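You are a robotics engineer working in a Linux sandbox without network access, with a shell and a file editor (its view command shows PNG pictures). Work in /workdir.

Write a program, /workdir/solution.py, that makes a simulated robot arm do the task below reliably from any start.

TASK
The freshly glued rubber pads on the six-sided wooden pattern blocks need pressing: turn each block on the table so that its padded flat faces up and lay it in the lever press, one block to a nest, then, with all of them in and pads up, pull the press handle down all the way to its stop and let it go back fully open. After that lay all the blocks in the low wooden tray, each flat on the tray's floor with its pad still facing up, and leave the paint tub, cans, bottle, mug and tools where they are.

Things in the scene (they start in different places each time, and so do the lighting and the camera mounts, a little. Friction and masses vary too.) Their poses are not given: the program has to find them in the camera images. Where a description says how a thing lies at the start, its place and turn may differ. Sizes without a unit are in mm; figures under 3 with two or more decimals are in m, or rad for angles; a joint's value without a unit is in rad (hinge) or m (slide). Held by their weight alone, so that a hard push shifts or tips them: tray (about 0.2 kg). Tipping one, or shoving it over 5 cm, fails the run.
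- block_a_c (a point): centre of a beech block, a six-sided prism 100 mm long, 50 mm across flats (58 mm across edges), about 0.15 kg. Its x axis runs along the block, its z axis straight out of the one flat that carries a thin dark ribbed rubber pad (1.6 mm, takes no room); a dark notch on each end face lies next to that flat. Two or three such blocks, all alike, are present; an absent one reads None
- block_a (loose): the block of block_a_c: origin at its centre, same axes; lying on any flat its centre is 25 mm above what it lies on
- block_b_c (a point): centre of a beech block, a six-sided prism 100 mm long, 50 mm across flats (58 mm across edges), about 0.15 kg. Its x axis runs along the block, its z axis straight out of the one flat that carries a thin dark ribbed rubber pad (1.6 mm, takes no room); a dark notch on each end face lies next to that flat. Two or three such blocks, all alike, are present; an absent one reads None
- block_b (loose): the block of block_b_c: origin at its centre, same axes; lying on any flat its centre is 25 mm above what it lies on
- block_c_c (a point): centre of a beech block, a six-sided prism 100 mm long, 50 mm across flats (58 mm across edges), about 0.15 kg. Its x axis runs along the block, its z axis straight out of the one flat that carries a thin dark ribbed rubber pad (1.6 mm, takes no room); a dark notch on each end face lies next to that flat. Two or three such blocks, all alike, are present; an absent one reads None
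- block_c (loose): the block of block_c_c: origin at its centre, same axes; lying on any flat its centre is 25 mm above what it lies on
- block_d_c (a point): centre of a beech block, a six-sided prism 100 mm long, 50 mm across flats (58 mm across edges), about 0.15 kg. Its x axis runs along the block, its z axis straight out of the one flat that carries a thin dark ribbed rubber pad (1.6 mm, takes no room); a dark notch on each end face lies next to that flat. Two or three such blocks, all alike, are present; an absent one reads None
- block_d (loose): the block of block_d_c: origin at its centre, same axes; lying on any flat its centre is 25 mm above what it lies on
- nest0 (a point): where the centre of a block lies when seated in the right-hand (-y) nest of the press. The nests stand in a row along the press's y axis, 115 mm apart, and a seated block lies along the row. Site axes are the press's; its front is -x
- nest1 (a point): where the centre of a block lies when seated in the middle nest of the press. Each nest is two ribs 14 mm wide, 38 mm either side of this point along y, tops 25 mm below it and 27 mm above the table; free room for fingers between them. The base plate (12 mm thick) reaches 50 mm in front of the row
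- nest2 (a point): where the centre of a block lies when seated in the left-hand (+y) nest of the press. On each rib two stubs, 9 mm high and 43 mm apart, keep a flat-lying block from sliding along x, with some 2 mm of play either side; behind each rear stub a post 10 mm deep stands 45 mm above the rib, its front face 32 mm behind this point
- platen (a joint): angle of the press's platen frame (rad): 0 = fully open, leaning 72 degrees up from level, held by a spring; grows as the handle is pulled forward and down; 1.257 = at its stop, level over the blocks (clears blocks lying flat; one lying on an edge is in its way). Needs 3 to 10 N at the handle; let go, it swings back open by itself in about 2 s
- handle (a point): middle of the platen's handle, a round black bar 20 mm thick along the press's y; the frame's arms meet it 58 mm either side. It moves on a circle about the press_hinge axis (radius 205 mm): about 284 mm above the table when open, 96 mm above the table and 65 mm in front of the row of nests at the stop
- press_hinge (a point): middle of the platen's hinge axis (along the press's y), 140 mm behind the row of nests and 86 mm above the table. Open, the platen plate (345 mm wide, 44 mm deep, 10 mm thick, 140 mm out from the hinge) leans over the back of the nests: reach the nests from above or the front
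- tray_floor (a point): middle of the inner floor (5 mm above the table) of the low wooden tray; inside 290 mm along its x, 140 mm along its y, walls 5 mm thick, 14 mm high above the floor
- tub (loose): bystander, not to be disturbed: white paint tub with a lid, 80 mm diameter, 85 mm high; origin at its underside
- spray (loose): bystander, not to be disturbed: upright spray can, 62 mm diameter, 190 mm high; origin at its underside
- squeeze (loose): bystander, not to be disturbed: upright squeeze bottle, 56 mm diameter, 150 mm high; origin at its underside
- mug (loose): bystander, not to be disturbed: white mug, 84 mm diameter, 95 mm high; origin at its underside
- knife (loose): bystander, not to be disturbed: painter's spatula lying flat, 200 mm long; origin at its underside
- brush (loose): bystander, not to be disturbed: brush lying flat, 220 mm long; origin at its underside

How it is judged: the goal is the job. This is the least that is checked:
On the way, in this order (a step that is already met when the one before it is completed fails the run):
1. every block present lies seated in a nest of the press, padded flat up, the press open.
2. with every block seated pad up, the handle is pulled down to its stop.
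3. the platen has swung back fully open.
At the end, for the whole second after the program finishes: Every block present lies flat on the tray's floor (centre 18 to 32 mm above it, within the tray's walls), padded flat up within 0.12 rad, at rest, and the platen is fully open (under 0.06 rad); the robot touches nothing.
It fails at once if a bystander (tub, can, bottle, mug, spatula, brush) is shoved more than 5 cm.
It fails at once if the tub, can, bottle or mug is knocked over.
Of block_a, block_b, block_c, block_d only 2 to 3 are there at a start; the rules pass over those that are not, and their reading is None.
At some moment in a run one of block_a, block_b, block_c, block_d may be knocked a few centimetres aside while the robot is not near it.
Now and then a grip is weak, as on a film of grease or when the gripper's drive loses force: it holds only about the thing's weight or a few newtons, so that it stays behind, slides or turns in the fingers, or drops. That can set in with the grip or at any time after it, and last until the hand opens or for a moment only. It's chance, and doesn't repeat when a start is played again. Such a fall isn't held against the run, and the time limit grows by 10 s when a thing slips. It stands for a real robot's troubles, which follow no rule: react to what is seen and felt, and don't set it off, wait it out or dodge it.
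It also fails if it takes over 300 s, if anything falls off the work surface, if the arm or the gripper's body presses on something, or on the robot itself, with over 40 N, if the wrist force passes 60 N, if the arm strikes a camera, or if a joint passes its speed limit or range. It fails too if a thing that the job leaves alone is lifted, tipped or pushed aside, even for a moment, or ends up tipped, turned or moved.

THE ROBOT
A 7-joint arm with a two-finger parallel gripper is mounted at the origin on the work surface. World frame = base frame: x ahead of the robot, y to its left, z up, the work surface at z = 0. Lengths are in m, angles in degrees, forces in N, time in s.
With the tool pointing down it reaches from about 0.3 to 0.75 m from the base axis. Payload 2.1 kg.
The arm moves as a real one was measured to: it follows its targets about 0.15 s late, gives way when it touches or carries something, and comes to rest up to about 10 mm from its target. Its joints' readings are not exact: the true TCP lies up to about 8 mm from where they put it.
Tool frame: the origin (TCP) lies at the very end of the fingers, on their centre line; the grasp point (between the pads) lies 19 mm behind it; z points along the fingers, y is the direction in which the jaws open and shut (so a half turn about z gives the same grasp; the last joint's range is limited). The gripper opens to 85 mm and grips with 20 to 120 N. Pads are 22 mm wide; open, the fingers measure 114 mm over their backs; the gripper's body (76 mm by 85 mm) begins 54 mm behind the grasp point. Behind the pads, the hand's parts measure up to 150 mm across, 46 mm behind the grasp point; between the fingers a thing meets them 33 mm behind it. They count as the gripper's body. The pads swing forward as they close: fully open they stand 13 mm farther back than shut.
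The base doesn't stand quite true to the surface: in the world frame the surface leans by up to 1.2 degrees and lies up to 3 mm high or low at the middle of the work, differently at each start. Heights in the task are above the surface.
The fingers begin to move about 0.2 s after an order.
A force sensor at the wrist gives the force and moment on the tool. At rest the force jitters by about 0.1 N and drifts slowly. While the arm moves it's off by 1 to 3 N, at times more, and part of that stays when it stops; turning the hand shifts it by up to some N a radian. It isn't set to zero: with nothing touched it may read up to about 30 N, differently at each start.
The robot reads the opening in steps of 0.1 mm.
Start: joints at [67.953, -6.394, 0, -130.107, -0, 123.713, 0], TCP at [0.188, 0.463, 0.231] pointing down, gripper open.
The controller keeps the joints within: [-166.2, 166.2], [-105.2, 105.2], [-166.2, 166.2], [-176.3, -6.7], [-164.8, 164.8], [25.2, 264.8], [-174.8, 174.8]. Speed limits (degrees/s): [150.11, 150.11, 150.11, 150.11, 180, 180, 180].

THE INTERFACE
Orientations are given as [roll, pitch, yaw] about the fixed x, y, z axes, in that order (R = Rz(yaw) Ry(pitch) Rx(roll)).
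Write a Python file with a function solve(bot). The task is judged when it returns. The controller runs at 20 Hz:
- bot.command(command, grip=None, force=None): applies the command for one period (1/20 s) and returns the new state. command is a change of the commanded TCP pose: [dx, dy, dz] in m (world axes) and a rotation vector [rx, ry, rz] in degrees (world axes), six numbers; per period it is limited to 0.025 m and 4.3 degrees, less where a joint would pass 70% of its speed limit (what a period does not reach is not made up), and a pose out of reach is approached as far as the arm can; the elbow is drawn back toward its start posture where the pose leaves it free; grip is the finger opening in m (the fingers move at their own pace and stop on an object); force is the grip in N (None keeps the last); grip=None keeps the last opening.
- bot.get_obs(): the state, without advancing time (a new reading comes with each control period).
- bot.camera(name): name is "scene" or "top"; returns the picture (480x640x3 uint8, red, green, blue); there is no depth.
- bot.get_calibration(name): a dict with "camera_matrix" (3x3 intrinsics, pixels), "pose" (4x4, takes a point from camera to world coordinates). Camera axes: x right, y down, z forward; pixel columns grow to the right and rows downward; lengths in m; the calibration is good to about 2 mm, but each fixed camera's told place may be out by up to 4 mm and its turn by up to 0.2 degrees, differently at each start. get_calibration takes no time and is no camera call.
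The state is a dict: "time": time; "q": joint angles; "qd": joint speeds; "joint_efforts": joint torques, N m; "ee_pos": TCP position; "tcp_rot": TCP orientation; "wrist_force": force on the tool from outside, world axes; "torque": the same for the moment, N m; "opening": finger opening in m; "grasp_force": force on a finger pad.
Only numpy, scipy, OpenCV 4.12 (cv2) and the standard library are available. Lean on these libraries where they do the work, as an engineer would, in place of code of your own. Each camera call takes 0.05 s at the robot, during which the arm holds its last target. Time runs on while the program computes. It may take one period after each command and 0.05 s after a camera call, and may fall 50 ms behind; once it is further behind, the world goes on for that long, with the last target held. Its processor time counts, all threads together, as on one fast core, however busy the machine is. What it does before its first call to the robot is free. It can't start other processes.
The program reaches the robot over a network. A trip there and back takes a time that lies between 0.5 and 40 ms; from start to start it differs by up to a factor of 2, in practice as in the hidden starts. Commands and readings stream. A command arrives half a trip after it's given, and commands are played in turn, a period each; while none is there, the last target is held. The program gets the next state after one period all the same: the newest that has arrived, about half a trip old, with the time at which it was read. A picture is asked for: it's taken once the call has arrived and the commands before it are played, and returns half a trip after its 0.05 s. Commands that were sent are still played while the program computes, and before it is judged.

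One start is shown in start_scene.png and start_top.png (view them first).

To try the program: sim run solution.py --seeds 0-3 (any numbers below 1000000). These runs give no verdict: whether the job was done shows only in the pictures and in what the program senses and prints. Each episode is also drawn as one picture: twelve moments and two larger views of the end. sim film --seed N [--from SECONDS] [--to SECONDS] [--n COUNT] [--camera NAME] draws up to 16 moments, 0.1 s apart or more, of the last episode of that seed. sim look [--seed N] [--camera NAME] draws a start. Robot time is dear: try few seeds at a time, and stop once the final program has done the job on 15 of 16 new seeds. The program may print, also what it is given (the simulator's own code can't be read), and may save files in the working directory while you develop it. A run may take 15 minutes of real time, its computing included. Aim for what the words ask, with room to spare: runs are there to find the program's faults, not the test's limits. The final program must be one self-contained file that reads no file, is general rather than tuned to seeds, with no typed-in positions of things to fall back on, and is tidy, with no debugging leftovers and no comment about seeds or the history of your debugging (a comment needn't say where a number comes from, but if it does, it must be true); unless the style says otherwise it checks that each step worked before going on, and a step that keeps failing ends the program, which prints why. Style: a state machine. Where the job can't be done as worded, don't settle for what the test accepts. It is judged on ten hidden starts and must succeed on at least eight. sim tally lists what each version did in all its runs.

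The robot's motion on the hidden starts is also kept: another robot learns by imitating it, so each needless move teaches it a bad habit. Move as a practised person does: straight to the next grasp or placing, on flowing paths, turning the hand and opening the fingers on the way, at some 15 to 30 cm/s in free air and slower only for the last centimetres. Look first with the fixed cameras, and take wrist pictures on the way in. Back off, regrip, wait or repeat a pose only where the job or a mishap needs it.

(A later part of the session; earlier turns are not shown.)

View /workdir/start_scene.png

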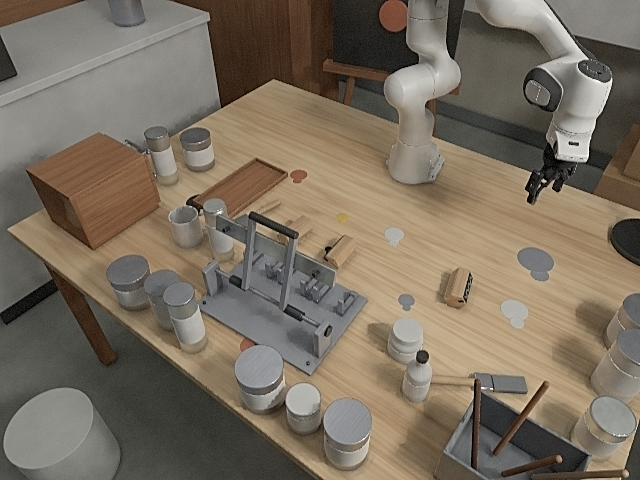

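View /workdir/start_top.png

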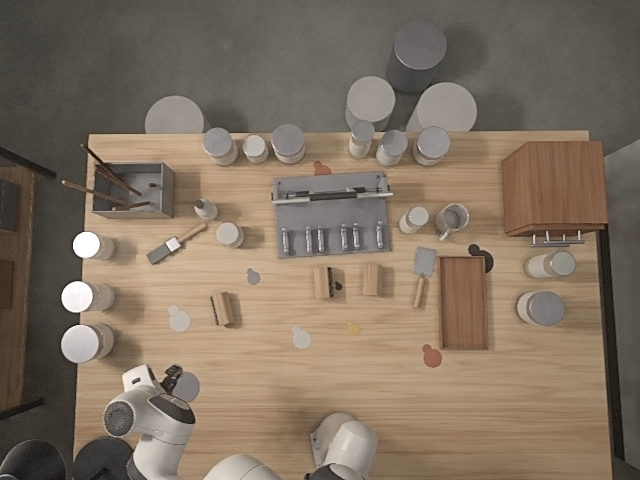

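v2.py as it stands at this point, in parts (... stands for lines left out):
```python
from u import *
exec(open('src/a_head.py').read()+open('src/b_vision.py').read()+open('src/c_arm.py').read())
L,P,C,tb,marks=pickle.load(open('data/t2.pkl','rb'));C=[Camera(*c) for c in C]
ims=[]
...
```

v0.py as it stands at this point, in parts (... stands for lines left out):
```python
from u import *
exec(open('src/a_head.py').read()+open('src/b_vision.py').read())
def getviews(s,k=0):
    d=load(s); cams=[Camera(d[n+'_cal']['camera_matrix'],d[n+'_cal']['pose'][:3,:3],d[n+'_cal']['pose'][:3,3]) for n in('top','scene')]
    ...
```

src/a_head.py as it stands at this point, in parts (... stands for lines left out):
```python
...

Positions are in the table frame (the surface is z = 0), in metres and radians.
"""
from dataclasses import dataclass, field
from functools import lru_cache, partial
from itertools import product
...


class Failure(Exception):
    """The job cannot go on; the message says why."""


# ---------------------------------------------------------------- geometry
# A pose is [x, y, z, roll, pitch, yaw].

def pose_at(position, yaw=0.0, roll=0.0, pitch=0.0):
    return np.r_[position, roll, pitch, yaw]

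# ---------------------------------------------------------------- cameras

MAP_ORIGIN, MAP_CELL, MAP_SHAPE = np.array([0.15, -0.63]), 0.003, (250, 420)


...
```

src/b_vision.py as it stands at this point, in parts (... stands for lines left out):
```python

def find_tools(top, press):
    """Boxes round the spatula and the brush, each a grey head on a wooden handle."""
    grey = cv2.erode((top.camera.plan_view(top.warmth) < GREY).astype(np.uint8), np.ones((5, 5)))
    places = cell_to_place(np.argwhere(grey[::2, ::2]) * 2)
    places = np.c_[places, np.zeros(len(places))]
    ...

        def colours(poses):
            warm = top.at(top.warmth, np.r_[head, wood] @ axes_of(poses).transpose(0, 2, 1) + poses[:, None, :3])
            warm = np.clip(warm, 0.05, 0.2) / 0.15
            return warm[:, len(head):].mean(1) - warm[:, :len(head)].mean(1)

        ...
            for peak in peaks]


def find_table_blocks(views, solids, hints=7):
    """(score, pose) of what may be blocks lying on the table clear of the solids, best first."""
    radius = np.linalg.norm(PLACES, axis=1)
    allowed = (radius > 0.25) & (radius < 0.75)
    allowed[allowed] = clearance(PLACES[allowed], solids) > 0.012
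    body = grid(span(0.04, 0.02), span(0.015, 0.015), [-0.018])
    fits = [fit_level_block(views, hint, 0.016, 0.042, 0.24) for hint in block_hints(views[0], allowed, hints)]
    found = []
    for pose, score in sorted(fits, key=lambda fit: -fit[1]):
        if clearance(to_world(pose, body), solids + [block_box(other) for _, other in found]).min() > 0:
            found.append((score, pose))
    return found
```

```bash
cd /workdir; rm -f a.png b.png; python3 - <<'E'
s=open('src/c_arm.py').read()
s=s.replace("([0.030, 0.060, 0.185], [0.060, 0.030, 0.185], 0.030)","([0.035, -0.062, 0.178], [0.062, -0.035, 0.178], 0.026)")
s=s.replace("(np.zeros(3), shoulder, 0.11), (shoulder, upper, 0.085), (upper, elbow, 0.105), (elbow, forearm[0], 0.085)","(np.zeros(3), shoulder, 0.09), (shoulder, upper, 0.08), (upper, elbow, 0.095), (elbow, forearm[0], 0.075)").replace("[0, 0.08, -0.1], [0, 0.07, 0]","[0, 0.085, -0.12], [0, 0.07, 0]")
s=s.replace('''        cut = min(0.08, 1.2 * length_in, 1.2 * length_out)
''','').replace("min(cut / length_in","min(0.08 / length_in").replace("min(cut / length_out","min(0.08 / length_out")
s=s.replace("    return interp1d(times, poses, axis=0)(ticks)","    path = np.r_[poses[:1], interp1d(times, poses, axis=0)(ticks), poses[-1:]]\n    return np.r_[ndimage.uniform_filter1d(path, 5, axis=0, mode=\"nearest\"), poses[-1:]]")
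s=s.replace("[0.36, 0.36, 0.36, 0.25, 0.25, 0.25]","[0.55, 0.55, 0.55, 0.36, 0.36, 0.36]").replace("[0.5, 0.5, 0.5, 0.8, 0.8, 0.8]","[0.05, 0.05, 0.05, 0.3, 0.3, 0.3]").replace("RATE = 0.2\n    TRIM_LIMIT = np.array([0.02, 0.02, 0.02, 0.15, 0.15, 0.15])","RATE = 0.15")
s=s.replace("self.trim = np.clip(self.trim + self.RATE * miss, -self.TRIM_LIMIT, self.TRIM_LIMIT)","self.trim += self.RATE * np.clip(miss, -0.005 / POSE_SCALE, 0.005 / POSE_SCALE)")
s=s.replace("self.target, self.previous, self.expected = np.tile(self.reading, (3, 1))\n        self.trim = np.zeros(6)","self.target, self.expected, self.trim = self.reading.copy(), self.reading.copy(), np.zeros(6)\n        self.recent = [self.reading.copy()] * 2")
s=s.replace('''        self.expected += self.LAG * (self.previous - self.expected)
        self.previous = self.target.copy()
''','''        self.expected += self.LAG * (self.recent[0] - self.expected)
        self.recent = [self.recent[1], self.target.copy()]
''')
s=s.replace('''        for self.target in timed(np.array(waypoints), [speed for _, speed in legs]):
            self.tick(feedback)
''','''        force = self.force
        for self.target in timed(np.array(waypoints), [speed for _, speed in legs]):
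            self.tick(feedback)
            if np.linalg.norm(self.force - force) > 30:
                self.ease()
                raise Mishap("the hand ran into something")
''')
s=s.replace("        self.target[:3] = self.previous[:3] = self.expected[:3] = self.reading[:3]\n",'''        self.target[:3] = self.expected[:3] = self.reading[:3]
        self.recent = [self.target.copy()] * 2

    def feel(self, below, near):
        """A condition that holds once the hand, low over a place, is pushed up."""
        forces = []

        def touched():
            forces.append(self.force[2])
            pose = self.pose
            there = pose[2] < below and np.linalg.norm((pose - near)[[0, 1, 3, 5]] * [1, 1, 0.2, 0.2]) < 0.04
            return there and len(forces) > 3 and forces[-1] - np.median(forces[-12:-2]) > 3.5
        return touched

    def close(self, squeeze):
        """Shut the jaws and return the width they stop at."""
        self.jaws, self.squeeze = 0.0, squeeze
        widths = [self.opening]

        def stopped():
            widths.append(self.opening)
            return len(widths) > 7 and abs(widths[-2] - widths[-1]) < 0.0004
        self.wait(1.5, stopped, feedback=0.5)
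        return self.opening

    def open(self, width):
        self.jaws = width
        self.wait(1.0, lambda: self.opening > width - 0.012, feedback=0.5)
''')
open('src/c_arm.py','w').write(s)
s=open('src/a_head.py').read()
s=s.replace('''the message says why."""
''','''the message says why."""


class Mishap(Exception):
    """A step did not work and may be tried again."""
''').replace("import dataclass, field","import dataclass").replace("from dataclasses","from collections import Counter\nfrom dataclasses")
open('src/a_head.py','w').write(s)
s=open('src/b_vision.py').read()
s=s.replace("grey = cv2.erode((top.camera.plan_view(top.warmth) < GREY).astype(np.uint8), np.ones((5, 5)))","grey = cv2.erode(top.camera.plan_view((top.warmth < GREY + 0.03) * top.clear).astype(np.uint8), np.ones((5, 5)))").replace("np.clip(warm, 0.05, 0.2) / 0.15","np.clip(warm, 0.12, 0.22) / 0.1")
s=s.replace('''    body = grid(span(0.04, 0.02), span(0.015, 0.015), [-0.018])
    fits = [fit_level_block(views, hint, 0.016, 0.042, 0.24) for hint in block_hints(views[0], allowed, hints)]
''','''    body = grid(span(0.048, 0.016), span(0.028, 0.014), [-0.018])
    fits = [fit_level_block(views, hint, 0.016, 0.042, 0.24) for hint in block_hints(views[0], allowed, hints)]
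    # The table's grain, which runs along y, resembles a block lying that way, so such a fit counts for less.
    fits = [(pose, score - 0.1 * np.sin(pose[5]) ** 8) for pose, score in fits]
''').replace("for _, other in found]).min() > 0:","for _, other in found]).min() > gap:").replace("solids, hints=7","solids, gap").replace("allowed, hints)]","allowed, 7)]")
s+='''

class Relief:
    """Heights of the low things that a dropped block may come to rest on."""

    CELL = 0.001
    SKIN = (np.r_[CORNERS, FLATS * APOTHEM][:, None] + span(0.048, 0.012)[:, None] * ALONG).reshape(-1, 3)

    def __init__(self, solids):
        self.heights = np.zeros(np.round(np.array(MAP_SHAPE[::-1]) * MAP_CELL / self.CELL).astype(int), np.float32)
        for corners in sorted((solid.corners for solid in solids), key=lambda points: points[:, 2].max()):
            outline = cv2.convexHull(np.round((corners[:, :2] - MAP_ORIGIN) / self.CELL).astype(np.int32))
            cv2.fillConvexPoly(self.heights, outline, corners[:, 2].max())
        self.heights = cv2.erode(self.heights, np.ones((3, 3)))

    def rest(self, poses, pitches):
        """The poses lowered on to the relief, each at the pitch that lets it lie lowest."""
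        tried = np.repeat(poses[None], len(pitches), 0)
        for trial, pitch in zip(tried, pitches):
            trial[:, 4] = pitch
            skin = self.SKIN @ axes_of(trial).transpose(0, 2, 1)
            ground = sample(self.heights, (skin[..., :2] + trial[:, None, :2] - MAP_ORIGIN) / self.CELL)
            trial[:, 2] = (ground - skin[..., 2]).max(1)
        return tried[tried[..., 2].argmin(0), np.arange(len(poses))]


def find_raised_blocks(views, empty, supports, others):
    """(score, pose) of what may be blocks lying anyhow on the supports, where the top view has changed."""
    top, relief = views[0], Relief(supports + others)
    shade = top.light - empty.light
    change = np.abs(shade - cv2.GaussianBlur(shade, (0, 0), 4)) + 4 * np.abs(top.redness - empty.redness)
    change = top.camera.plan_view(np.minimum(change, 0.3) * top.clear * empty.clear, 0.045)[::2, ::2]
    change = cv2.GaussianBlur(change * (clearance(PLACES + 0.04 * UP, others) > 0.008).reshape(change.shape), (0, 0), 4)
    change = change.ravel() * (clearance(PLACES, supports) < 0.04)

    def resting_score(poses):
        return block_score(views, relief.rest(poses, span(0.56, 0.07)))

    found = []
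    while change.max() > 0.07 and len(found) < 3:
        middle = PLACES[change.argmax()]
        change[np.linalg.norm(PLACES - middle, axis=1) < 0.06] = 0
        poses = pose_at(middle) + shifts(span(0.02, 0.004), span(0.02, 0.004), roll=np.arange(3) * SIXTH / 3,
                                         yaw=np.arange(-12, 12) * np.pi / 24)
        rough = np.concatenate([block_score([top], relief.rest(part, [0])) for part in np.array_split(poses, 8)])
        pose, _ = best_of(resting_score, poses[np.argsort(-rough)[:100]])
        pose, score = polish(resting_score, pose, [0.002, 0.002, 0, 0.15, 0, 0.06])
        found.append((score, relief.rest(pose[None], span(0.56, 0.035))[0]))
    return found
'''
open('src/b_vision.py','w').write(s)
E
cat > src/d_job.py <<'E'


# ---------------------------------------------------------------- the job

SEEN = 0.48
WIDE, NARROW = 0.080, 0.068
BLOCK_SQUEEZE, HANDLE_SQUEEZE = 60, 25
STAND_OFF = 0.06


def raised(pose, height):
    return pose + pose_at(height * UP)


def backed(pose, distance):
    """The hand's pose drawn back along the fingers."""
    return np.r_[to_world(pose, distance * UP), pose[3:]]


def effort(first, second):
    return np.linalg.norm((first - second) * POSE_SCALE, axis=-1)


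@dataclass(eq=False)
class Block:
    """A block's pose, whose roll is the pad's angle from straight up, and how well it was last seen."""
    pose: np.ndarray
    score: float

    @property
    def level(self):
        return abs(self.pose[4]) < 0.06 and abs(wrap(self.pose[3], SIXTH)) < 0.15

    @property
    def pad_up(self):
        return self.level and abs(self.pose[3]) < LEAN

    def read_pad(self, views, expected=True):
        """Set the roll from the pad or notch. Where both are hidden, keep to what is expected or take the middle guess."""
        evidence = block_evidence(views, self.pose[None])[0]
        likely = np.flatnonzero(evidence > evidence.max() - 0.04)
        if not (expected and 0 in likely):
            rolls = wrap(self.pose[3] + likely * SIXTH)
            self.pose[3] = min(rolls, key=lambda roll: np.abs(wrap(rolls - roll)).sum() + 0.1 * abs(roll))


@dataclass
class Grip:
    """A way of holding a block: the hand's pose and opening, and the pad's angle and block's place in the hand."""
    block: Block
    pose: np.ndarray
    opening: float
    pad: float
    offset: np.ndarray

    def hand_for(self, position, yaw, lean):
        return pose_at(to_world(pose_at(position, yaw, lean), -self.offset), yaw, lean)

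    def block_at(self, hand):
        return np.r_[to_world(hand, self.offset), wrap(hand[3] + self.pad), hand[4:]]


class Job:
    """The state machine. Each state is a method that checks its own result and returns the next state."""

    def __init__(self, bot):
        self.bot = bot
        self.blocks, self.screens = [], []
        self.grip = None
        self.way_out = None
        self.pressed = False
        self.mishaps = Counter()

    def run(self):
        state = self.survey()
        while state:
            print(f"{self.arm.state['time']:6.2f} {state.__name__} q={self.arm.state['q'].round()} trim={(self.arm.trim*1e3).round()}") #DBG
            if self.arm.state["time"] > 290:
                raise Failure("time is up")
            try:
                state = state()
            except Mishap as mishap:
                print(f"{self.arm.state['time']:.1f} s, {state.__name__}: {mishap}")
                self.mishaps[state.__name__] += 1
                if self.mishaps[state.__name__] > 5:
                    raise Failure(f"{state.__name__} keeps failing: {mishap}") from mishap
                state = self.recover

    # ------------------------------------------------------------ states

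    def survey(self):
        """Find everything with the fixed cameras before moving."""
        images = [self.bot.camera(name) for name in CAMERAS]
        told = [self.bot.get_calibration(name) for name in CAMERAS]
        self.cameras, table = register([Camera(np.array(entry["camera_matrix"]), np.array(entry["pose"])[:3, :3],
                                               np.array(entry["pose"])[:3, 3]) for entry in told], images)
        self.arm = Arm(self.bot, table)
        PICS.append((self.arm.state,self.arm.pose,images)) #DBG
        views = [View(camera, image) for camera, image in zip(self.cameras, images)]
        for view in views:
            self.hide_arm(view)
        self.press, self.tray = find_press(views), find_tray(views)
        tools = find_tools(views[0], self.press)
        low, high = press_parts(self.press)
        self.screens = high + find_cans(views, self.press, tools)
        self.fixed = low + tools + tray_walls(self.tray) + self.screens
        self.supports = low + tools + tray_walls(self.tray) + [Box(self.tray, [0, 0, 0], [*TRAY_HALF, TRAY_FLOOR])]
        self.nests = to_world(self.press, grid([0], span(NEST_PITCH, NEST_PITCH), [NEST_HEIGHT]))
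        for view, screen in product(views, self.screens):
            view.hide(screen.corners)
        self.first_views = views
        found = find_table_blocks(views, self.supports + self.screens, 0.006)
        print([round(float(f[0]),2) for f in found],'press',self.press.round(3),'tray',self.tray.round(3)) #DBG
        self.blocks = [Block(pose, score) for (score, pose), least in zip(found, (0.35, 0.35, 0.45)) if score > least]
        if len(self.blocks) < 2:
            raise Failure("fewer than two blocks are in sight")
        for block in self.blocks:
            block.read_pad(views, expected=False)
            print('   block',block.pose[:3].round(3),np.degrees(block.pose[3:]).round()) #DBG
        return self.choose

    def choose(self):
        """Settle on the next block and how to hold it, or go on when all are where they belong."""
        waiting = [block for block in self.blocks if not self.in_place(block)]
        if not waiting:
            return self.finish if self.pressed else self.take_handle
        options = [option for block in waiting for option in self.grips(block)]
        if not options:
            raise Mishap("no block can be gripped without touching something else")
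        self.grip = min(options, key=lambda option: option[0])[1]
        print('    grip',self.grip.pose[:3].round(3),np.degrees(self.grip.pose[3:]).round(),self.grip.opening,'pad',round(np.degrees(self.grip.pad)),'cost',round(min(o[0] for o in options),2)) #DBG
        return self.pick if np.linalg.norm((self.grip.pose - self.arm.pose)[[0, 1, 2, 5]] * [1, 1, 1, 0.05]) < 0.015 else self.reach

    def reach(self):
        """Bring the open hand up to the block, and see that the block is still there."""
        grip = self.grip
        self.travel([(backed(grip.pose, STAND_OFF), FAST)], grip.opening)
        before = grip.block.pose.copy()
        self.track(self.look())
        change = grip.block.pose - before
        if np.linalg.norm(change[:3]) > 0.008 or np.abs(wrap(change[3:])).max() > 0.15:
            return self.choose
        return self.pick

    def pick(self):
        """Lower the fingers round the block, down to a touch where it lies on a floor, and close them."""
        arm, grip = self.arm, self.grip
        on_floor = grip.block.level and grip.block.pose[2] < APOTHEM + TRAY_FLOOR + 0.003 and not grip.offset.any()
        if arm.pose[2] > grip.pose[2] + 0.02:
            legs = [(backed(grip.pose, 0.012), NEAR)]
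        else:
            arm.jaws = grip.opening
            legs = [(raised(np.r_[grip.pose[:3], (grip.pose + arm.pose)[3:] / 2], 0.012), FAST), (backed(grip.pose, 0.008), FAST)]
        end = raised(grip.pose, -0.02) if on_floor else grip.pose
        touched = arm.move(legs + [(grip.pose, CREEP), (end, CREEP)], arm.feel(grip.pose[2] + 0.05, grip.pose))
        self.way_out = backed(grip.pose, STAND_OFF)
        if touched:
            arm.ease()
        if arm.pose[2] > grip.pose[2] + 0.012 or (on_floor and not touched):
            raise Mishap("the fingers did not get down round the block")
        if on_floor:
            height = grip.block.pose[2] - APOTHEM + fingertip_drop(arm.reading, arm.opening)
            arm.error.learn(arm.reading, UP, height - arm.reading[2])
            arm.target[2] += 0.003
        print('    before close',((arm.pose-grip.pose)*[1e3,1e3,1e3,57,57,57]).round(1)) #DBG
        width = arm.close(BLOCK_SQUEEZE)
        print('    closed',width,arm.state['grasp_force'],((arm.pose-grip.pose)*[1e3,1e3,1e3,57,57,57]).round(1)) #DBG
        if not self.holding():
            raise Mishap(f"the jaws closed to {width * 1000:.0f} mm instead of on a block")
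        grip.offset[2] = (grip.block.pose[2] - arm.pose[2]) / np.cos(grip.pose[3])
        if grip.block.level and abs(abs(grip.pad) - LEAN) < 0.1 and width < 0.054:
            return self.stow if self.pressed else self.seat
        return self.turn

    def turn(self):
        """Put the block down on the table, its pad as far up as this grip allows, with room for the next grip."""
        grip = self.grip
        lean = min((-LEAN, 0, LEAN), key=lambda lean: 10 * abs(wrap(grip.pad + lean, SIXTH)) + abs(wrap(grip.pad + lean)))
        goal = self.free_spot(lean)
        self.lower(self.carry_legs([(raised(goal, 0.016), FAST)]), goal, 0.03)
        return self.let_go(APOTHEM, WIDE)

    def seat(self):
        """Carry the block pad up to a free nest, line it up by sight and lower it in."""
        arm, grip = self.arm, self.grip
        others = [block_box(block.pose) for block in self.blocks if block is not grip.block]
        free = self.nests[clearance(self.nests, others) > HALF_LENGTH + 0.004]
        if not len(free):
            raise Mishap("no nest is free")
        nest = min(free, key=lambda place: np.linalg.norm(place - arm.pose[:3]))
        lean = -np.sign(grip.pad) * LEAN
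        yaw = self.press[5] - np.sign(lean) * np.pi / 2
        over = nest + axes_of(self.press) @ [-0.005, 0, 0.038]
        self.carry(self.carry_legs([(grip.hand_for(over, yaw, lean), FAST)]))
        self.sight_held_block()
        if abs(grip.offset[0]) > 0.015:
            raise Mishap("the block is held too far from its middle for the fingers to pass between the ribs")
        self.lower([], grip.hand_for(nest, yaw, lean), 0.008)
        return self.let_go(NEST_HEIGHT, NARROW)

    def take_handle(self):
        """With every block seen seated, grip the handle."""
        hand = self.handle_pose(HANDLE_OPEN)
        self.travel([(backed(hand, 0.045), FAST)], 0.055)
        views = self.look()
        self.track(views)
        if not all(self.in_place(block) for block in self.blocks):
            return self.choose
        self.arm.move([(hand, NEAR)])
        self.way_out = backed(hand, STAND_OFF)
        width = self.arm.close(HANDLE_SQUEEZE)
        if not 0.014 < width < 0.026:
            raise Mishap(f"the jaws closed to {width * 1000:.0f} mm instead of on the handle")
        return self.pull

    def pull(self):
        """Take the handle round its arc until the stop is felt, then let it go."""
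        arm, loads = self.arm, []
        stop = self.handle_pose(HANDLE_SHUT)

        def stopped():
            if arm.opening < 0.012:
                raise Mishap("the handle slipped out of the fingers")
            loads.append(arm.force[2])
            return arm.pose[2] < stop[2] + 0.015 and loads[-1] - min(loads[-20:]) > 10

        arc = [(self.handle_pose(angle), 0.18) for angle in np.linspace(HANDLE_OPEN, HANDLE_SHUT + 0.05, 12)[1:]]
        felt = arm.move(arc + [(raised(stop, -0.035), CREEP)], stopped, feedback=0.3)
        arm.wait(0.2, feedback=0)
        short = arm.pose[2] - stop[2]
        print('    stop',felt,((arm.pose-stop)*[1e3,1e3,1e3,57,57,57]).round(1),np.round(loads[::4],1),arm.opening) #DBG
        arm.ease()
        if not felt or abs(short) > 0.008:
            raise Mishap(f"the handle came to rest {short * 1000:.0f} mm above its stop")
        arm.open(0.055)
        arm.move([(stop + pose_at(axes_of(self.press) @ [-0.075, 0, 0.03], roll=-0.3 * np.sign(stop[3])), FAST)])
        self.way_out = None
        return self.await_platen

    def await_platen(self):
        """Watch the platen swing back fully open."""
        self.watch_platen()
        self.pressed = True
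        return self.choose

    def stow(self):
        """Lay the block across the tray, as far from the robot as there is room."""
        grip = self.grip
        lean = -np.sign(grip.pad) * LEAN
        yaw = self.tray[5] - np.sign(lean) * np.pi / 2
        places = to_world(self.tray, grid(np.arange(0.09, -0.1, -0.005), [0], [TRAY_FLOOR + APOTHEM]))
        goals = np.array([grip.hand_for(place, yaw, lean) for place in places])
        room = np.minimum(hand_clearance(goals, hand_balls(NARROW, True), self.solids(grip.block)), 0.018)
        if room.max() < 0.003:
            raise Mishap("there is no room in the tray")
        goal = goals[room.argmax()]
        self.lower(self.carry_legs([(raised(goal, 0.04), FAST)]), goal, 0.010)
        return self.let_go(TRAY_FLOOR + APOTHEM, NARROW)

    def finish(self):
        """Draw the hand back and check the result."""
        if self.way_out is not None:
            self.arm.move([(backed(self.way_out, 0.04), FAST)])
            self.way_out = None
        self.track(self.look())
        if not all(self.in_place(block) for block in self.blocks):
            return self.choose
        self.watch_platen()
        print(f"Done: {len(self.blocks)} blocks pressed and lying pad up in the tray.")
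        return None

    def recover(self):
        """After a mishap: put down what is still held, or else back off and see where the blocks are."""
        arm = self.arm
        arm.ease()
        if self.holding():
            return self.turn
        arm.open(NARROW if arm.jaws == 0 else arm.jaws)
        if self.way_out is not None:
            arm.move([(backed(arm.pose, STAND_OFF + 0.02), FAST)])
            self.way_out = None
        if not self.find_again():
            self.stand_aside()
            if not self.find_again():
                raise Mishap("a block is nowhere to be seen")
        self.watch_platen()
        return self.choose

    # ------------------------------------------------------------ seeing

    def hide_arm(self, view):
        links = [(*to_local(self.arm.table, rod[:2]), rod[2]) for rod in arm_rods(self.arm.state["q"])]
        hand = placed_rods(self.arm.pose, gripper_rods(self.arm.opening) + WRIST_RODS)
        draw_rods(view.clear, view.camera, links + hand, 0, 0.003)

    def look(self, count=2):
        """Fresh views, top first, with the arm masked out. The scene view also corrects the hand's place."""
        arm, views = self.arm, []
        arm.wait(0.3, lambda: effort(arm.expected, arm.target) < 0.002)
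        images = [self.bot.camera(name) for name in CAMERAS[:count]]
        arm.tick()
        for name, camera, image in zip(CAMERAS, self.cameras, images):
            view = View(camera, image)
            for screen in self.screens:
                view.hide(screen.corners)
            if name == "scene":
                error = arm.error.at(arm.reading)
                for direction, distance in sight_gripper(view, arm.reading + error, arm.opening):
                    arm.error.learn(arm.reading, direction, direction @ error[:3] + distance)
            self.hide_arm(view)
            views.append(view)
        PICS.append((arm.state,arm.pose,images)) #DBG
        return views

    def follow(self, block, views):
        """Update a block from the views. False if its place is in sight but it is not there or close by."""
        pose = block.pose
        sight = sum(BLOCK_OUTLINE.contrast(view, pose[None, :3], axes_of(pose)[None])[1].sum() for view in views)
        if sight < 7:
            print(f'      follow {self.blocks.index(block)} unseen {sight:.1f}') #DBG
            return block.score > 0
        pose, score = polish(partial(block_score, views), pose, [0.0025, 0.0025, 0, 0, 0, 0.04], 3)
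        s0=score #DBG
        if score < max(block.score - 0.12, SEEN + 0.07) and block.level:
            moved, better = fit_level_block(views, pose, 0.032, 0.045, 0.32)
            if better > max(score + 0.06, SEEN + 0.07):
                pose, score = moved, better
        print(f'      follow {self.blocks.index(block)} sight {sight:.0f} {block.score:.2f}>{s0:.2f}>{score:.2f} d={((pose-block.pose)*[1e3,1e3,1e3,57,57,57])[[0,1,5]].round(1)} k={block_evidence(views,pose[None])[0].argmax()} press={(to_local(self.press,pose[:3])*1e3).round(1)}') #DBG
        if score < (min(SEEN, block.score - 0.08) if block.score else SEEN + 0.07):
            return False
        block.pose, block.score = pose, score
        block.read_pad(views)
        return True

    def track(self, views):
        for block in self.blocks:
            if not self.follow(block, views):
                block.score = 0
                raise Mishap("a block is not where it was")

    def find_again(self):
        """Search the table, press and tray for the blocks that are lost. True if all are accounted for."""
        views = self.look()
        lost = [block for block in self.blocks if not (block.score and self.follow(block, views))]
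        if lost:
            others = [block_box(block.pose) for block in self.blocks if block not in lost]
            found = find_table_blocks(views, self.supports + self.screens + others, -0.004)
            if sum(score > 0.65 for score, _ in found) < len(lost):
                found += find_raised_blocks(views, self.first_views[0], self.supports, others)
            print('    found',[(round(float(s),2),p[:3].round(3),np.degrees(p[3:]).round()) for s,p in found]) #DBG
            for score, pose in sorted(found, key=lambda item: -item[0]):
                if lost and score > SEEN and clearance(pose[None, :3], others)[0] > 0.01:
                    block = lost.pop()
                    block.pose, block.score = pose, score
                    block.read_pad(views, expected=False)
                    others.append(block_box(pose))
        for block in lost:
            block.score = 0
        return not lost

    def sight_held_block(self):
        """Find the held block in the top view: along it that shows how it is held, across it where the hand is."""
        arm, grip = self.arm, self.grip
        views = self.look(1)
        expected = grip.block_at(arm.pose)
        seen, score = fit_level_block(views, expected, 0.024, 0.015, 0.08)
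        along, across, _ = to_local(pose_at(expected[:3], expected[5]), seen[:3])
        print(f'    held {score:.2f} along {along*1e3:.1f} across {across*1e3:.1f} yaw {np.degrees(seen[5]-expected[5]):.1f}',block_evidence(views, seen[None])[0].round(2)) #DBG
        if score < 0.4 or block_evidence(views, seen[None])[0, 0] < score - 0.02:
            raise Mishap("the block in the hand is not seen pad up")
        grip.offset[0] += along
        sideways = axes_of(pose_at(np.zeros(3), expected[5]))[:, 1]
        arm.error.learn(arm.reading, sideways, sideways @ arm.error.at(arm.reading)[:3] + across)

    def watch_platen(self):
        for _ in range(25):
            if press_is_open(self.look(1), self.press):
                return
            self.arm.wait(0.1)
        raise Mishap("the platen is not fully open")

    def holding(self):
        return self.arm.jaws == 0 and 0.045 < self.arm.opening < 0.062

    def in_place(self, block):
        """Whether the block lies pad up in a nest or, after the pressing, in the tray."""
        if self.pressed:
            corners = to_local(self.tray, to_world(block.pose, BLOCK_CORNERS))
            base = corners[corners[:, 2] < TRAY_FLOOR + 0.005]
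            return block.pad_up and len(base) == 4 and (np.abs(base[:, :2]) < TRAY_HALF + 0.002).all()
        offsets = np.abs((self.nests - block.pose[:3]) @ axes_of(self.press))
        skew = abs(wrap(block.pose[5] - self.press[5] - np.pi / 2, np.pi))
        return block.pad_up and skew < 0.09 and (offsets < [0.005, 0.009, 0.005]).all(1).any()

    # ------------------------------------------------------------ planning

    def solids(self, without=None):
        return self.fixed + [block_box(block.pose) for block in self.blocks if block is not without]

    def grips(self, block):
        """(cost, grip) for each way of gripping the block that leaves room for the hand."""
        here, solids = self.arm.pose, self.solids(block)
        for half_turns in range(-2, 3):
            roll, pitch = block.pose[3:5] * (-1) ** half_turns
            if block.level:
                roll, pitch = round(roll / SIXTH) * SIXTH, 0
            for step in range(-6, 6):
                pad, on_flats = step * LEAN, step % 2 == 1
                lean = wrap(roll - pad)
                offset = np.zeros(3) if on_flats else 0.010 * UP
                pose = backed(pose_at(block.pose[:3], block.pose[5] + half_turns * np.pi, lean, pitch), -offset[2])
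                if abs(lean) > LEAN + 0.02 or not within_reach(pose):
                    continue
                approach = np.linspace(pose, backed(pose, STAND_OFF), 4)
                further_grips = (abs(step) - 1) / 2 if on_flats else max(abs(step) / 2, 1) + 0.3
                extra_grips = further_grips - max(abs(roll) / SIXTH - 1, 0)
                for opening in (WIDE, NARROW):
                    room = hand_clearance(approach, hand_balls(opening), solids).min()
                    if room > 0:
                        cost = effort(pose, here) + 1.2 * extra_grips + 250 * max(0.010 - room, 0) + 10 * (WIDE - opening)
                        yield cost, Grip(block, pose, opening, pad, offset)
                    if room > 0.010:
                        break

    def free_spot(self, lean):
        """The hand's pose for putting the held block down where the hand can lean either way, at least detour."""
        grip, here = self.grip, self.arm.pose
        square = round(here[5] / np.pi) * np.pi
        yaws = {square + np.clip(here[5] - square, -0.5, 0.5), square, 0.0, here[5]}
        spots = pose_at([*here[:2], APOTHEM]) + shifts(span(0.3, 0.015), span(0.45, 0.015), yaw=sorted(yaws))
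        scene = self.first_views[1]
        ends = spots[:, None, :3] + grid([HALF_LENGTH], [-0.02, 0.02], [-0.02, 0.01])
        cost = (effort(spots[:, [0, 1, 2, 4, 4, 5]], here[[0, 1, 2, 4, 4, 5]])
                + 0.3 * cdist(spots[:, :3], self.nests).min(1) + 0.06 * (1 - scene.at(scene.clear, ends).min(1)))
        solids = self.solids(grip.block) + [Box(self.tray, [0, 0, 0], [*TRAY_HALF, TRAY_RIM])]
        spots = spots[np.argsort(cost)]
        for batch in np.split(spots, range(20, len(spots), 60)):
            for side in (-LEAN, LEAN):
                batch[:, 3] = side
                batch = batch[hand_clearance(batch, hand_balls(WIDE, True), solids) > 0.014] if len(batch) else batch
            for spot in batch:
                if all(within_reach(pose_at(spot[:3], spot[5], side)) for side in (-LEAN, LEAN)):
                    return grip.hand_for(spot[:3], spot[5], lean)
        raise Failure("there is no free place on the table to turn a block")

    def handle_pose(self, elevation):
        """The hand's pose on the handle. It leans further toward the robot as the handle comes down."""
        side = 1 if self.arm.target[5] < self.press[5] else -1
        lean = np.interp(elevation, [HANDLE_SHUT, HANDLE_OPEN], [0.9, LEAN])
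        bar = pose_at(to_world(self.press, handle_point(elevation)), self.press[5] - side * np.pi / 2, side * lean)
        return backed(bar, GRIP_DEPTH - 0.019)

    def route(self, way_out, legs, balls, solids):
        """The legs preceded by the shortest way to them, over or in front of what stands between."""
        start, entry = self.arm.pose, legs[0][0]
        first = start if way_out is None else way_out
        routes = []
        for lift, inward in product((0, 0.025, 0.05, 0.08, 0.12, 0.2), (0, 0.04, 0.09)):
            height = min(first[2], entry[2]) + lift
            between = np.array([first + (entry - first) * share for share in (0.1, 0.85)])
            between[:, 2] = np.maximum(between[:, 2], height)
            between[:, :2] *= 1 - inward / np.linalg.norm(between[:, :2], axis=1, keepdims=True)
            way = ([] if way_out is None else [way_out]) + (list(between) if lift or inward else [])
            routes.append(np.array([start, *way, entry]))
        best, best_room = None, -np.inf
        for waypoints in sorted(routes, key=lambda way: np.linalg.norm(np.diff(way[:, :3], axis=0), axis=1).sum()):
            poses = rounded(waypoints)[0]
            poses = np.r_[poses[:-1:8], poses[-1:]]
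            room = hand_clearance(poses, balls, solids)
            wanted = np.min([room[end] - 0.002 + 0.1 * np.linalg.norm((poses - poses[end])[:, :3], axis=1) for end in (0, -1)], 0)
            spare = (room - np.minimum(wanted, 0.018)).min()
            if spare > best_room:
                best, best_room = waypoints, spare
            if spare >= 0:
                break
        print('    route',best[:,:3].round(3).tolist(),round(best_room,4)) #DBG
        return [(pose, FAST) for pose in best[1:-1]] + legs

    # ------------------------------------------------------------ moving

    def travel(self, legs, opening):
        """Take the empty hand along the legs, setting the jaws once it is out of where it was."""
        arm, start = self.arm, self.arm.reading[:3]

        def set_jaws():
            if np.linalg.norm(arm.reading[:3] - start) > 0.04:
                arm.jaws = opening
        arm.move(self.route(self.way_out, legs, hand_balls(max(opening, arm.jaws)), self.solids()), set_jaws)
        arm.jaws, self.way_out = opening, None

    def stand_aside(self):
        """Swing the upright hand away from where a lost block last was, to clear the cameras' view."""
        here = self.arm.pose
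        last = min(self.blocks, key=lambda block: block.score).pose
        bearing, now = np.arctan2(last[1], last[0]), np.arctan2(here[1], here[0])
        bearing += -0.8 * np.sign(now - bearing) if abs(now - bearing) > 0.6 else (0.8 if bearing < 0.2 else -0.8)
        yaw = np.clip(here[5], bearing - 1.6, bearing + 1.6)
        self.travel([(pose_at([0.4 * np.cos(bearing), 0.4 * np.sin(bearing), 0.2], yaw), FAST)], WIDE)

    def carry_legs(self, legs):
        here = self.arm.pose
        lift = 0.016 if np.linalg.norm((legs[0][0] - here)[:3]) < 0.05 else 0.035
        return self.route(raised(here, lift), legs, hand_balls(2 * APOTHEM, True), self.solids(self.grip.block))

    def carry(self, legs, until=lambda: False):
        def watch():
            if not self.holding():
                self.grip.block.score = 0
                raise Mishap("the block slipped out of the fingers")
            self.grip.block.pose = self.grip.block_at(self.arm.pose)
            return until()
        return self.arm.move(legs, watch)

    def lower(self, legs, goal, tolerance):
        """Carry the block along the legs and down until it is felt to rest, at the height of the goal."""
        arm = self.arm
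        descent = [(raised(goal, 0.009), NEAR), (raised(goal, -0.02), CREEP)]
        touched = self.carry(legs + descent, arm.feel(goal[2] + 0.03, goal))
        arm.ease()
        print('    lowered',touched,((arm.pose-goal)*[1e3,1e3,1e3,57,57,57]).round(1),arm.opening) #DBG
        if not touched or arm.pose[2] - goal[2] > tolerance:
            raise Mishap("the block did not come to rest at the height it should")

    def let_go(self, height, opening):
        """Open the jaws and see how the block lies."""
        block = self.grip.block
        block.pose[2:5] = height, wrap(round(block.pose[3] / SIXTH) * SIXTH), 0
        self.arm.open(opening)
        self.way_out = backed(self.arm.pose, STAND_OFF)
        block.score = SEEN
        self.track(self.look())
        return self.choose


def solve(bot):
    try:
        job=Job(bot);job.run() #DBG
        #KEEP Job(bot).run()
    except Failure as failure:
        print(f"Stopped: {failure}")
    finally: #DBG
        import pickle #DBG
        k=int(abs(bot.get_calibration('top')['pose'][0][3])*1e9)%1000000;print('KEY',k) #DBG
        pickle.dump((np.array(LOG),PICS,[(c.matrix,c.axes,c.position) for c in job.cameras],job.arm.table,job.press,job.tray,[bot.get_calibration(n) for n in CAMERAS]),open(f'/workdir/data/r_{k}.pkl','wb')) #DBG
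E
sed -i 's/^MAP_ORIGIN, MAP_CELL/CAMERAS = ("top", "scene")\nMAP_ORIGIN, MAP_CELL/' src/a_head.py
cat > go.sh <<'E'
#!/bin/bash
cd /workdir; cat src/[a-d]_*.py > dev.py; sim run dev.py --seeds $1 > last.log
python3 - <<'P'
import re,os
for part in re.split(r"(?m)^(?=seed \d+:)",open('last.log').read()):
    m=re.match(r"seed (\d+):",part)
    if m:
        open(f"data/log{m[1]}.txt","w").write(part);k=re.search(r"KEY (\d+)",part)
        if k: os.rename(f"data/r_{k[1]}.pkl",f"data/run{m[1]}.pkl")
P
E
chmod +x go.sh; ./go.sh 1; cat last.log
```

```text
seed 1: stopped at 63.48 s: the force at the wrist passed 60 N (63.48 s, 1.15 s of it while the program computed)
  peaks (forces smoothed over 0.04 s; joint_speed as a share of its limit): {'wrist_N': 65.05, 'joint_speed': 0.7}
  printed:
    [0.78, 0.72, 0.18, 0.1] press [0.573 0.058 0.    0.    0.    0.079] tray [ 0.487 -0.357  0.     0.     0.    -0.005]
       block [0.394 0.412 0.025] [-120.    0.    1.]
       block [0.384 0.252 0.025] [ 60.   0. -10.]
      0.20 choose q=[  68.   -6.   -0. -130.    0.  124.   -0.] trim=[0. 0. 0. 0. 0. 0.]
        grip [0.394 0.412 0.025] [-30.   0.   1.] 0.08 pad -90 cost 0.42
      0.20 reach q=[  68.   -6.   -0. -130.    0.  124.   -0.] trim=[0. 0. 0. 0. 0. 0.]
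        route [[0.184, 0.464, 0.235], [0.394, 0.442, 0.077]] 0.0215
          learn [-0.12  0.99 -0.05] 0.5 was 0.0
          learn [-0.71 -0.05  0.7 ] -3.5 was 0.0
          follow 0 sight 24 0.78>0.75>0.75 d=[ 0.   1.5 -0.8] k=0 press=[-150.7  367.8   25. ]
          follow 1 sight 28 0.72>0.72>0.72 d=[0.  0.  0.8] k=0 press=[-173.3  207.8   25. ]
      3.12 pick q=[ 62.  41.  -9. -86. -11. 102.  58.] trim=[ -3.   4.   2. -13.   9. -24.]
          learn [0. 0. 1.] -3.9 was -2.4
        before close [-3.7 -0.3 -2.   0.3  0.1 -0.1]
        closed 0.048944 63.15025635994971 [-2.1  0.4  1.8  0.3 -0.2 -0. ]
      5.08 turn q=[ 61.  40.  -9. -96. -12. 111.  59.] trim=[  2.  -1.   2.  11. -23.   2.]
        route [[0.392, 0.412, 0.027], [0.392, 0.412, 0.043], [0.392, 0.411, 0.043]] 0.022
        lowered True [ 0.1  2.3 -1.6  0.  -0.2  0. ] 0.048944
          learn [-0.17  0.98 -0.07] 2.8 was 0.5
          learn [-0.72 -0.07  0.69] -1.0 was -3.1
          follow 0 sight 12 0.48>0.74>0.74 d=[ 2.5  0.  -0.5] k=0 press=[-150.  369.   25.]
          follow 1 sight 13 0.72>0.52>0.67 d=[-6.5 -8.2  3.8] k=0 press=[-180.4  200.1   25. ]
      7.83 choose q=[  14.   26.   31. -132.   62.  168.  -20.] trim=[  6.   5.  -1.   8. -13.  -9.]
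        grip [0.378 0.244 0.025] [30.  0. -6.] 0.08 pad 30 cost 0.18
      7.83 reach q=[  14.   26.   31. -132.   62.  168.  -20.] trim=[  6.   5.  -1.   8. -13.  -9.]
        route [[0.393, 0.417, 0.028], [0.395, 0.385, 0.079], [0.393, 0.368, 0.127], [0.378, 0.24, 0.127], [0.375, 0.214, 0.077]] 0.0011
          learn [-0.31  0.94 -0.12] 2.8 was 2.4
          learn [-0.66 -0.12  0.74] 0.9 was -1.5
          follow 0 sight 30 0.74>0.87>0.87 d=[1. 0. 0.] k=0 press=[-149.   368.9   25. ]
          follow 1 sight 20 0.67>0.70>0.70 d=[ 0.9  3.4 -3.6] k=0 press=[-179.2  203.4   25. ]
      9.91 pick q=[  12.   -2.   11. -156.   68.  150.  -33.] trim=[ -4.   2.   3.   8. -11.   5.]
          learn [0. 0. 1.] -2.9 was -1.3
        before close [-1.8 -0.9 -1.5  0.1 -0.1 -0. ]
        closed 0.049742 60.580161636607954 [ 5.   5.5  4.4  0.5 -1.1  0.2]
     11.91 seat q=[  19.   11.    9. -148.   83.  157.  -45.] trim=[  3.  -1.  -3. -13. -14.  -5.]
        route [[0.383, 0.249, 0.029], [0.383, 0.249, 0.064], [0.556, 0.172, 0.094]] 0.002
        held 0.52 along -4.5 across 17.8 yaw -3.8 [0.08 0.52 0.22 0.22 0.22 0.21]
    14.8 s, seat: the block in the hand is not seen pad up
     14.76 recover q=[  37.   16.  -25. -139.  -49.  182.  -31.] trim=[  4.   7.   3. -12.  -5.  18.]
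     14.76 turn q=[  37.   16.  -25. -139.  -49.  182.  -31.] trim=[  4.   7.   3. -12.  -5.  18.]
        route [[0.556, 0.177, 0.095], [0.556, 0.177, 0.13], [0.433, 0.237, 0.045]] 0.002
        lowered True [ 4.  -3.1  2.5 -0.   0.  -0.3] 0.048545000000000005
          follow 0 sight 30 0.87>0.88>0.88 d=[0. 0. 0.] k=0 press=[-149.   368.9   25. ]
          follow 1 sight 14 0.48>0.70>0.70 d=[ 3.4  1.  -0.9] k=0 press=[-115.9  186.    25. ]
     17.11 choose q=[  37.   17.  -13. -138. -116.  174.   45.] trim=[-10.   6.  -7. -22.   0.  -7.]
        grip [0.443 0.235 0.025] [-30.   0.  94.] 0.08 pad 30 cost 0.01
     17.11 pick q=[  37.   17.  -13. -138. -116.  174.   45.] trim=[-10.   6.  -7. -22.   0.  -7.]
          learn [0. 0. 1.] -2.5 was -3.1
        before close [-2.8 -4.  -1.8 -0.1  0.6  0. ]
        closed 0.048811 68.20617998018861 [ 1.1 -3.1  2.  -0.5 -0.3 -0.2]
     18.71 seat q=[  22.   17.    1. -140. -114.  170.   42.] trim=[-15.   3.  -9. -16.   5.  -7.]
        route [[0.444, 0.232, 0.027], [0.444, 0.232, 0.062], [0.558, 0.173, 0.092]] 0.002
        held 0.49 along -0.5 across 17.1 yaw -5.4 [0.12 0.49 0.2  0.2  0.2  0.2 ]
    20.1 s, seat: the block in the hand is not seen pad up
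     20.06 recover q=[  10.   16.   -1. -136.  -69.  178.  -17.] trim=[-13.   9. -11.  -4. -20.  22.]
     20.06 turn q=[  10.   16.   -1. -136.  -69.  178.  -17.] trim=[-13.   9. -11.  -4. -20.  22.]
        route [[0.554, 0.169, 0.09], [0.554, 0.169, 0.125], [0.418, 0.169, 0.043]] 0.002
        lowered True [-0.3 -2.9 -0.1 -0.2  0.2 -0.3] 0.048811
          follow 0 sight 30 0.88>0.86>0.86 d=[0. 0. 0.] k=0 press=[-149.   368.9   25. ]
          follow 1 sight 14 0.48>0.63>0.63 d=[-0.1  4.9 -0.5] k=0 press=[-145.2  124.3   25. ]
     22.57 choose q=[   5.   12.   12. -145. -133.  170.   53.] trim=[-30.   4. -18. -27.  -4.  -9.]
        grip [0.419 0.171 0.025] [-30.   0.  94.] 0.08 pad 30 cost 0.01
     22.57 pick q=[   5.   12.   12. -145. -133.  170.   53.] trim=[-30.   4. -18. -27.  -4.  -9.]
          learn [0. 0. 1.] -2.2 was -2.3
        before close [-1.9 -3.  -1.8 -0.1  0.4 -0.4]
        closed 0.048944 63.013914031907916 [ 1.  -3.1  2.1 -0.4  0.  -0.4]
     24.07 seat q=[  -2.   13.   19. -146. -129.  168.   48.] trim=[-33.   1. -21. -20.   8.  -7.]
        route [[0.42, 0.168, 0.027], [0.42, 0.168, 0.062], [0.558, 0.173, 0.092]] 0.002
        held 0.49 along -4.7 across 6.8 yaw 2.2 [0.49 0.13 0.21 0.21 0.21 0.19]
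          learn [-1.   -0.09  0.  ] 8.1 was 1.3
        lowered True [-2.7 -2.7  9.2  0.1  0.3 -0.2] 0.048944
    26.1 s, seat: the block did not come to rest at the height it should
     26.12 recover q=[   6.   21.    4. -129.  -86.  176.    0.] trim=[-26.   9. -22. -27. -22.  -1.]
     26.12 turn q=[   6.   21.    4. -129.  -86.  176.    0.] trim=[-26.   9. -22. -27. -22.  -1.]
        route [[0.56, 0.175, 0.063], [0.56, 0.175, 0.098], [0.423, 0.179, 0.043]] 0.002
    28.1 s, turn: the hand ran into something
     28.07 recover q=[   7.   13.   11. -144. -127.  169.   47.] trim=[-28.   5. -17. -33.  -6. -14.]
     28.07 turn q=[   7.   13.   11. -144. -127.  169.   47.] trim=[-28.   5. -17. -33.  -6. -14.]
        route [[0.422, 0.177, 0.027], [0.422, 0.177, 0.043], [0.421, 0.182, 0.043]] 0.022
    28.1 s, turn: the hand ran into something
     28.12 recover q=[   6.   13.   11. -144. -127.  169.   47.] trim=[-28.   5. -17. -32.  -7. -14.]
     28.12 turn q=[   6.   13.   11. -144. -127.  169.   47.] trim=[-28.   5. -17. -32.  -7. -14.]
        route [[0.423, 0.177, 0.027], [0.423, 0.177, 0.043], [0.422, 0.182, 0.043]] 0.022
        lowered True [-4.2 -2.7 -0.   0.2  0.3  0.4] 0.048944
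          follow 0 sight 30 0.86>0.87>0.87 d=[0. 0. 0.] k=0 press=[-149.   368.9   25. ]
          follow 1 sight 15 0.48>0.52>0.64 d=[3.4 7.4 0.7] k=0 press=[-140.3  135.    25. ]
     29.82 choose q=[  -1.   13.   18. -145. -126.  168.   45.] trim=[-33.   2. -19. -26.  -3. -14.]
        grip [0.423 0.182 0.025] [-30.   0.  95.] 0.08 pad 30 cost 0.01
     29.82 pick q=[  -1.   13.   18. -145. -126.  168.   45.] trim=[-33.   2. -19. -26.  -3. -14.]
          learn [0. 0. 1.] -2.2 was -2.3
        before close [-2.6 -1.5 -2.2  0.2  0.  -0.5]
        closed 0.049077 62.59789586998522 [-1.6  0.2 -0.3 -0.  -0.1  0.1]
     31.46 seat q=[  -5.   15.   22. -145. -126.  168.   44.] trim=[-31.   4. -21. -17.   3.  -1.]
        route [[0.421, 0.182, 0.025], [0.421, 0.182, 0.06], [0.559, 0.173, 0.09]] 0.002
        held 0.53 along -8.1 across 5.3 yaw 7.4 [0.53 0.14 0.24 0.24 0.24 0.23]
          learn [-1.   -0.09  0.  ] 12.7 was 7.4
        lowered True [ 1.2 -0.8  0.6  0.1 -0.  -0.1] 0.049077
          learn [-0.34  0.93 -0.16] 3.5 was 3.4
          learn [-0.73 -0.16  0.66] 0.9 was 5.7
          follow 0 sight 30 0.87>0.88>0.88 d=[0. 0. 0.] k=0 press=[-149.   368.9   25. ]
          follow 1 sight 12 0.48>0.44>0.61 d=[2.8 5.6 0. ] k=0 press=[  4.3 119.4  52. ]
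     34.17 choose q=[   6.   24.    4. -126.  -90.  176.    4.] trim=[-28.   9. -21. -25. -22.   1.]
        grip [0.396 0.414 0.025] [-30.   0.   0.] 0.08 pad -30 cost 0.48
     34.17 reach q=[   6.   24.    4. -126.  -90.  176.    4.] trim=[-28.   9. -21. -25. -22.   1.]
        route [[0.57, 0.182, 0.051], [0.537, 0.179, 0.105], [0.523, 0.205, 0.127], [0.417, 0.405, 0.127], [0.395, 0.444, 0.077]] 0.002
          learn [-0.12  0.99 -0.05] 0.1 was 0.8
          learn [-0.71 -0.05  0.7 ] -3.4 was -2.5
          follow 0 sight 24 0.88>0.80>0.80 d=[0.9 0.  0. ] k=0 press=[-148.1  368.8   25. ]
          follow 1 sight 25 0.61>0.78>0.78 d=[0.6 0.9 0.8] k=0 press=[  5.  120.3  52. ]
     37.23 pick q=[ 51.  42.   5. -84. -19.  99.  63.] trim=[-36.   5. -18. -36.   4. -38.]
          learn [0. 0. 1.] -3.8 was -4.4
        before close [-2.  -2.  -2.4  0.3 -0.1  0. ]
        closed 0.049077 62.08230254240334 [-1.2 -1.5  0.6  0.2 -0.2 -0. ]
     39.38 seat q=[ 55.  41.  -3. -95. -16. 110.  61.] trim=[-35.   6. -22.   0.   5.  -2.]
        route [[0.394, 0.413, 0.026], [0.394, 0.413, 0.061], [0.382, 0.35, 0.261], [0.503, 0.103, 0.261], [0.568, 0.058, 0.091]] 0.0019
        held 0.50 along 6.0 across -6.3 yaw 0.0 [0.5  0.15 0.16 0.16 0.16 0.07]
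          learn [1.   0.08 0.  ] -11.8 was -5.5
        lowered True [-4.9 -0.7  7.  -0.  -0.2  0. ] 0.049077
          follow 0 sight 9 0.48>0.47>0.47 d=[ 4.9  3.4 -4.5] k=0 press=[ 0.2  2.7 52. ]
          follow 1 sight 25 0.78>0.78>0.78 d=[ 0.9  0.  -0.5] k=0 press=[  5.9 120.2  52. ]
     44.39 choose q=[   6.   21.    5. -142.   19.  193.   75.] trim=[-27.   2. -18.  15.   6. -18.]
        grip [0.57  0.179 0.052] [ 30.   0. -85.] 0.08 pad -30 cost 0.12
     44.39 reach q=[   6.   21.    5. -142.   19.  193.   75.] trim=[-27.   2. -18.  15.   6. -18.]
        route [[0.572, 0.063, 0.057], [0.54, 0.061, 0.109], [0.54, 0.176, 0.104]] 0.002
          learn [-0.36  0.92 -0.15] 4.6 was 4.3
          learn [-0.7  -0.15  0.7 ] 0.4 was 2.9
          follow 0 sight 17 0.47>0.65>0.65 d=[ 1.6 -3.4  3.6] k=0 press=[ 1.5 -0.8 52. ]
          follow 1 sight 20 0.78>0.73>0.73 d=[ 0.   0.  -0.8] k=0 press=[  5.9 120.2  52. ]
     45.94 pick q=[  64.   16.  -39. -145.   21.  185.   92.] trim=[-33.   7. -20. -13.   8. -40.]
        before close [ 0.1  0.3  1.9 -0.1  0.1 -0. ]
        closed 0.048944 62.06001567654312 [-1.9  0.6 -1.4 -0.1  0.1 -0.1]
     47.84 seat q=[  40.   25.  -18. -138.   14.  189.   97.] trim=[-28.  15. -19.  13.  23. -13.]
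        route [[0.568, 0.179, 0.051], [0.568, 0.179, 0.067], [0.56, 0.173, 0.089]] 0.002
        held 0.49 along -0.0 across 6.0 yaw -1.4 [0.49 0.14 0.18 0.18 0.18 0.11]
          learn [1.   0.08 0.  ] -2.9 was -8.9
        lowered True [-9.5 -1.6 10.4 -1.1 -0.2 -0. ] 0.048944
    49.3 s, seat: the block did not come to rest at the height it should
     49.29 recover q=[  43.   22.  -21. -141.   11.  188.   98.] trim=[-32.  14. -19.   2.  22. -14.]
     49.29 turn q=[  43.   22.  -21. -141.   11.  188.   98.] trim=[-32.  14. -19.   2.  22. -14.]
        route [[0.555, 0.172, 0.061], [0.555, 0.172, 0.096], [0.421, 0.172, 0.04]] 0.002
        lowered True [-3.7 -2.8  1.3  0.1 -0.2 -0.6] 0.048944
          follow 0 sight 18 0.65>0.65>0.65 d=[0. 0. 0.] k=0 press=[ 1.5 -0.8 52. ]
          follow 1 sight 17 0.48>0.64>0.64 d=[ 4.9 -3.1 -1.7] k=0 press=[-142.6  118.8   25. ]
     51.65 choose q=[  55.   20.  -23. -162.   15.  208.  107.] trim=[-31.  15. -17.   8.  27. -11.]
        grip [0.422 0.166 0.025] [ 30.   0. -88.] 0.08 pad -30 cost 0.01
     51.65 pick q=[  55.   20.  -23. -162.   15.  208.  107.] trim=[-31.  15. -17.   8.  27. -11.]
          learn [0. 0. 1.] -2.3 was -3.6
        before close [-7.   0.4 -3.  -0.9 -0.3  0.7]
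        closed 0.048811 63.39528612792492 [-3.1  1.9  4.   0.7  0.6 -0.4]
     53.25 seat q=[  55.   19.  -21. -163.   20.  207.  105.] trim=[-36.  12. -20. -12.  14. -19.]
        route [[0.418, 0.168, 0.029], [0.418, 0.168, 0.064], [0.432, 0.168, 0.114], [0.536, 0.172, 0.114], [0.557, 0.173, 0.094]] 0.0005
        held 0.54 along 1.7 across -19.1 yaw -1.7 [0.05 0.18 0.19 0.19 0.19 0.54]
    54.9 s, seat: the block in the hand is not seen pad up
     54.85 recover q=[  66.   24.  -37. -137.   65.  181.   55.] trim=[-32.  18. -14. -24.  15.   4.]
     54.85 turn q=[  66.   24.  -37. -137.   65.  181.   55.] trim=[-32.  18. -14. -24.  15.   4.]
        route [[0.538, 0.168, 0.074], [0.538, 0.168, 0.109], [0.416, 0.168, 0.045]] 0.002
        lowered True [-4.2 -0.8  0.7 -0.2  0.1 -0. ] 0.048811
          follow 0 sight 18 0.65>0.66>0.66 d=[ 0.  -0.9  0.8] k=0 press=[ 1.4 -1.7 52. ]
          follow 1 sight 18 0.48>0.68>0.68 d=[4.9 1.5 1.4] k=0 press=[-145.4  122.5   25. ]
     57.30 choose q=[  41.   17.   -6. -163.   27.  209.   94.] trim=[-48.  19. -14.  23.  48.   7.]
        grip [0.419 0.169 0.025] [ 30.   0. -84.] 0.08 pad -30 cost 0.01
     57.30 pick q=[  41.   17.   -6. -163.   27.  209.   94.] trim=[-48.  19. -14.  23.  48.   7.]
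          learn [0. 0. 1.] -2.3 was -2.7
        before close [-5.  -0.5 -2.8 -0.8 -0.1  0.5]
        closed 0.048944 65.31781118363142 [-2.4 -0.3  1.5  0.   0.2  0.2]
     58.85 seat q=[  41.   18.   -8. -163.   22.  208.   96.] trim=[-49.  17. -22.   3.  45.   4.]
        route [[0.416, 0.169, 0.026], [0.416, 0.169, 0.061], [0.558, 0.173, 0.091]] 0.002
        held 0.51 along 4.0 across -12.0 yaw 0.0 [0.51 0.34 0.35 0.35 0.35 0.33]
          learn [1.   0.09 0.  ] -17.3 was -5.3
        lowered True [ 1.8 -0.  -1.9  0.  -0.2 -0.1] 0.048944
          follow 0 sight 18 0.66>0.65>0.65 d=[ 0.   1.5 -0.5] k=0 press=[ 1.6 -0.2 52. ]
          follow 1 sight 14 0.48>0.59>0.59 d=[ 1.9  4.9 -1.7] k=0 press=[  4.1 119.5  52. ]
     61.71 choose q=[  40.   25.  -16. -138.   20.  190.   91.] trim=[-43.  19. -19.  29.  46.   4.]
     61.71 take_handle q=[  40.   25.  -16. -138.   20.  190.   91.] trim=[-43.  19. -19.  29.  46.   4.]
        route [[0.569, 0.179, 0.053], [0.537, 0.175, 0.104], [0.509, 0.153, 0.224], [0.586, 0.075, 0.283], [0.641, 0.064, 0.315]] 0.0004
    63.5 s, take_handle: the hand ran into something
     63.46 recover q=[ 109.   -2. -103. -130.  -10.  158.   99.] trim=[-60.   2.   2. -48. 100.  21.]
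seed 1 drawn, picture: /workdir/pics/film_85_1.png
1 run
```

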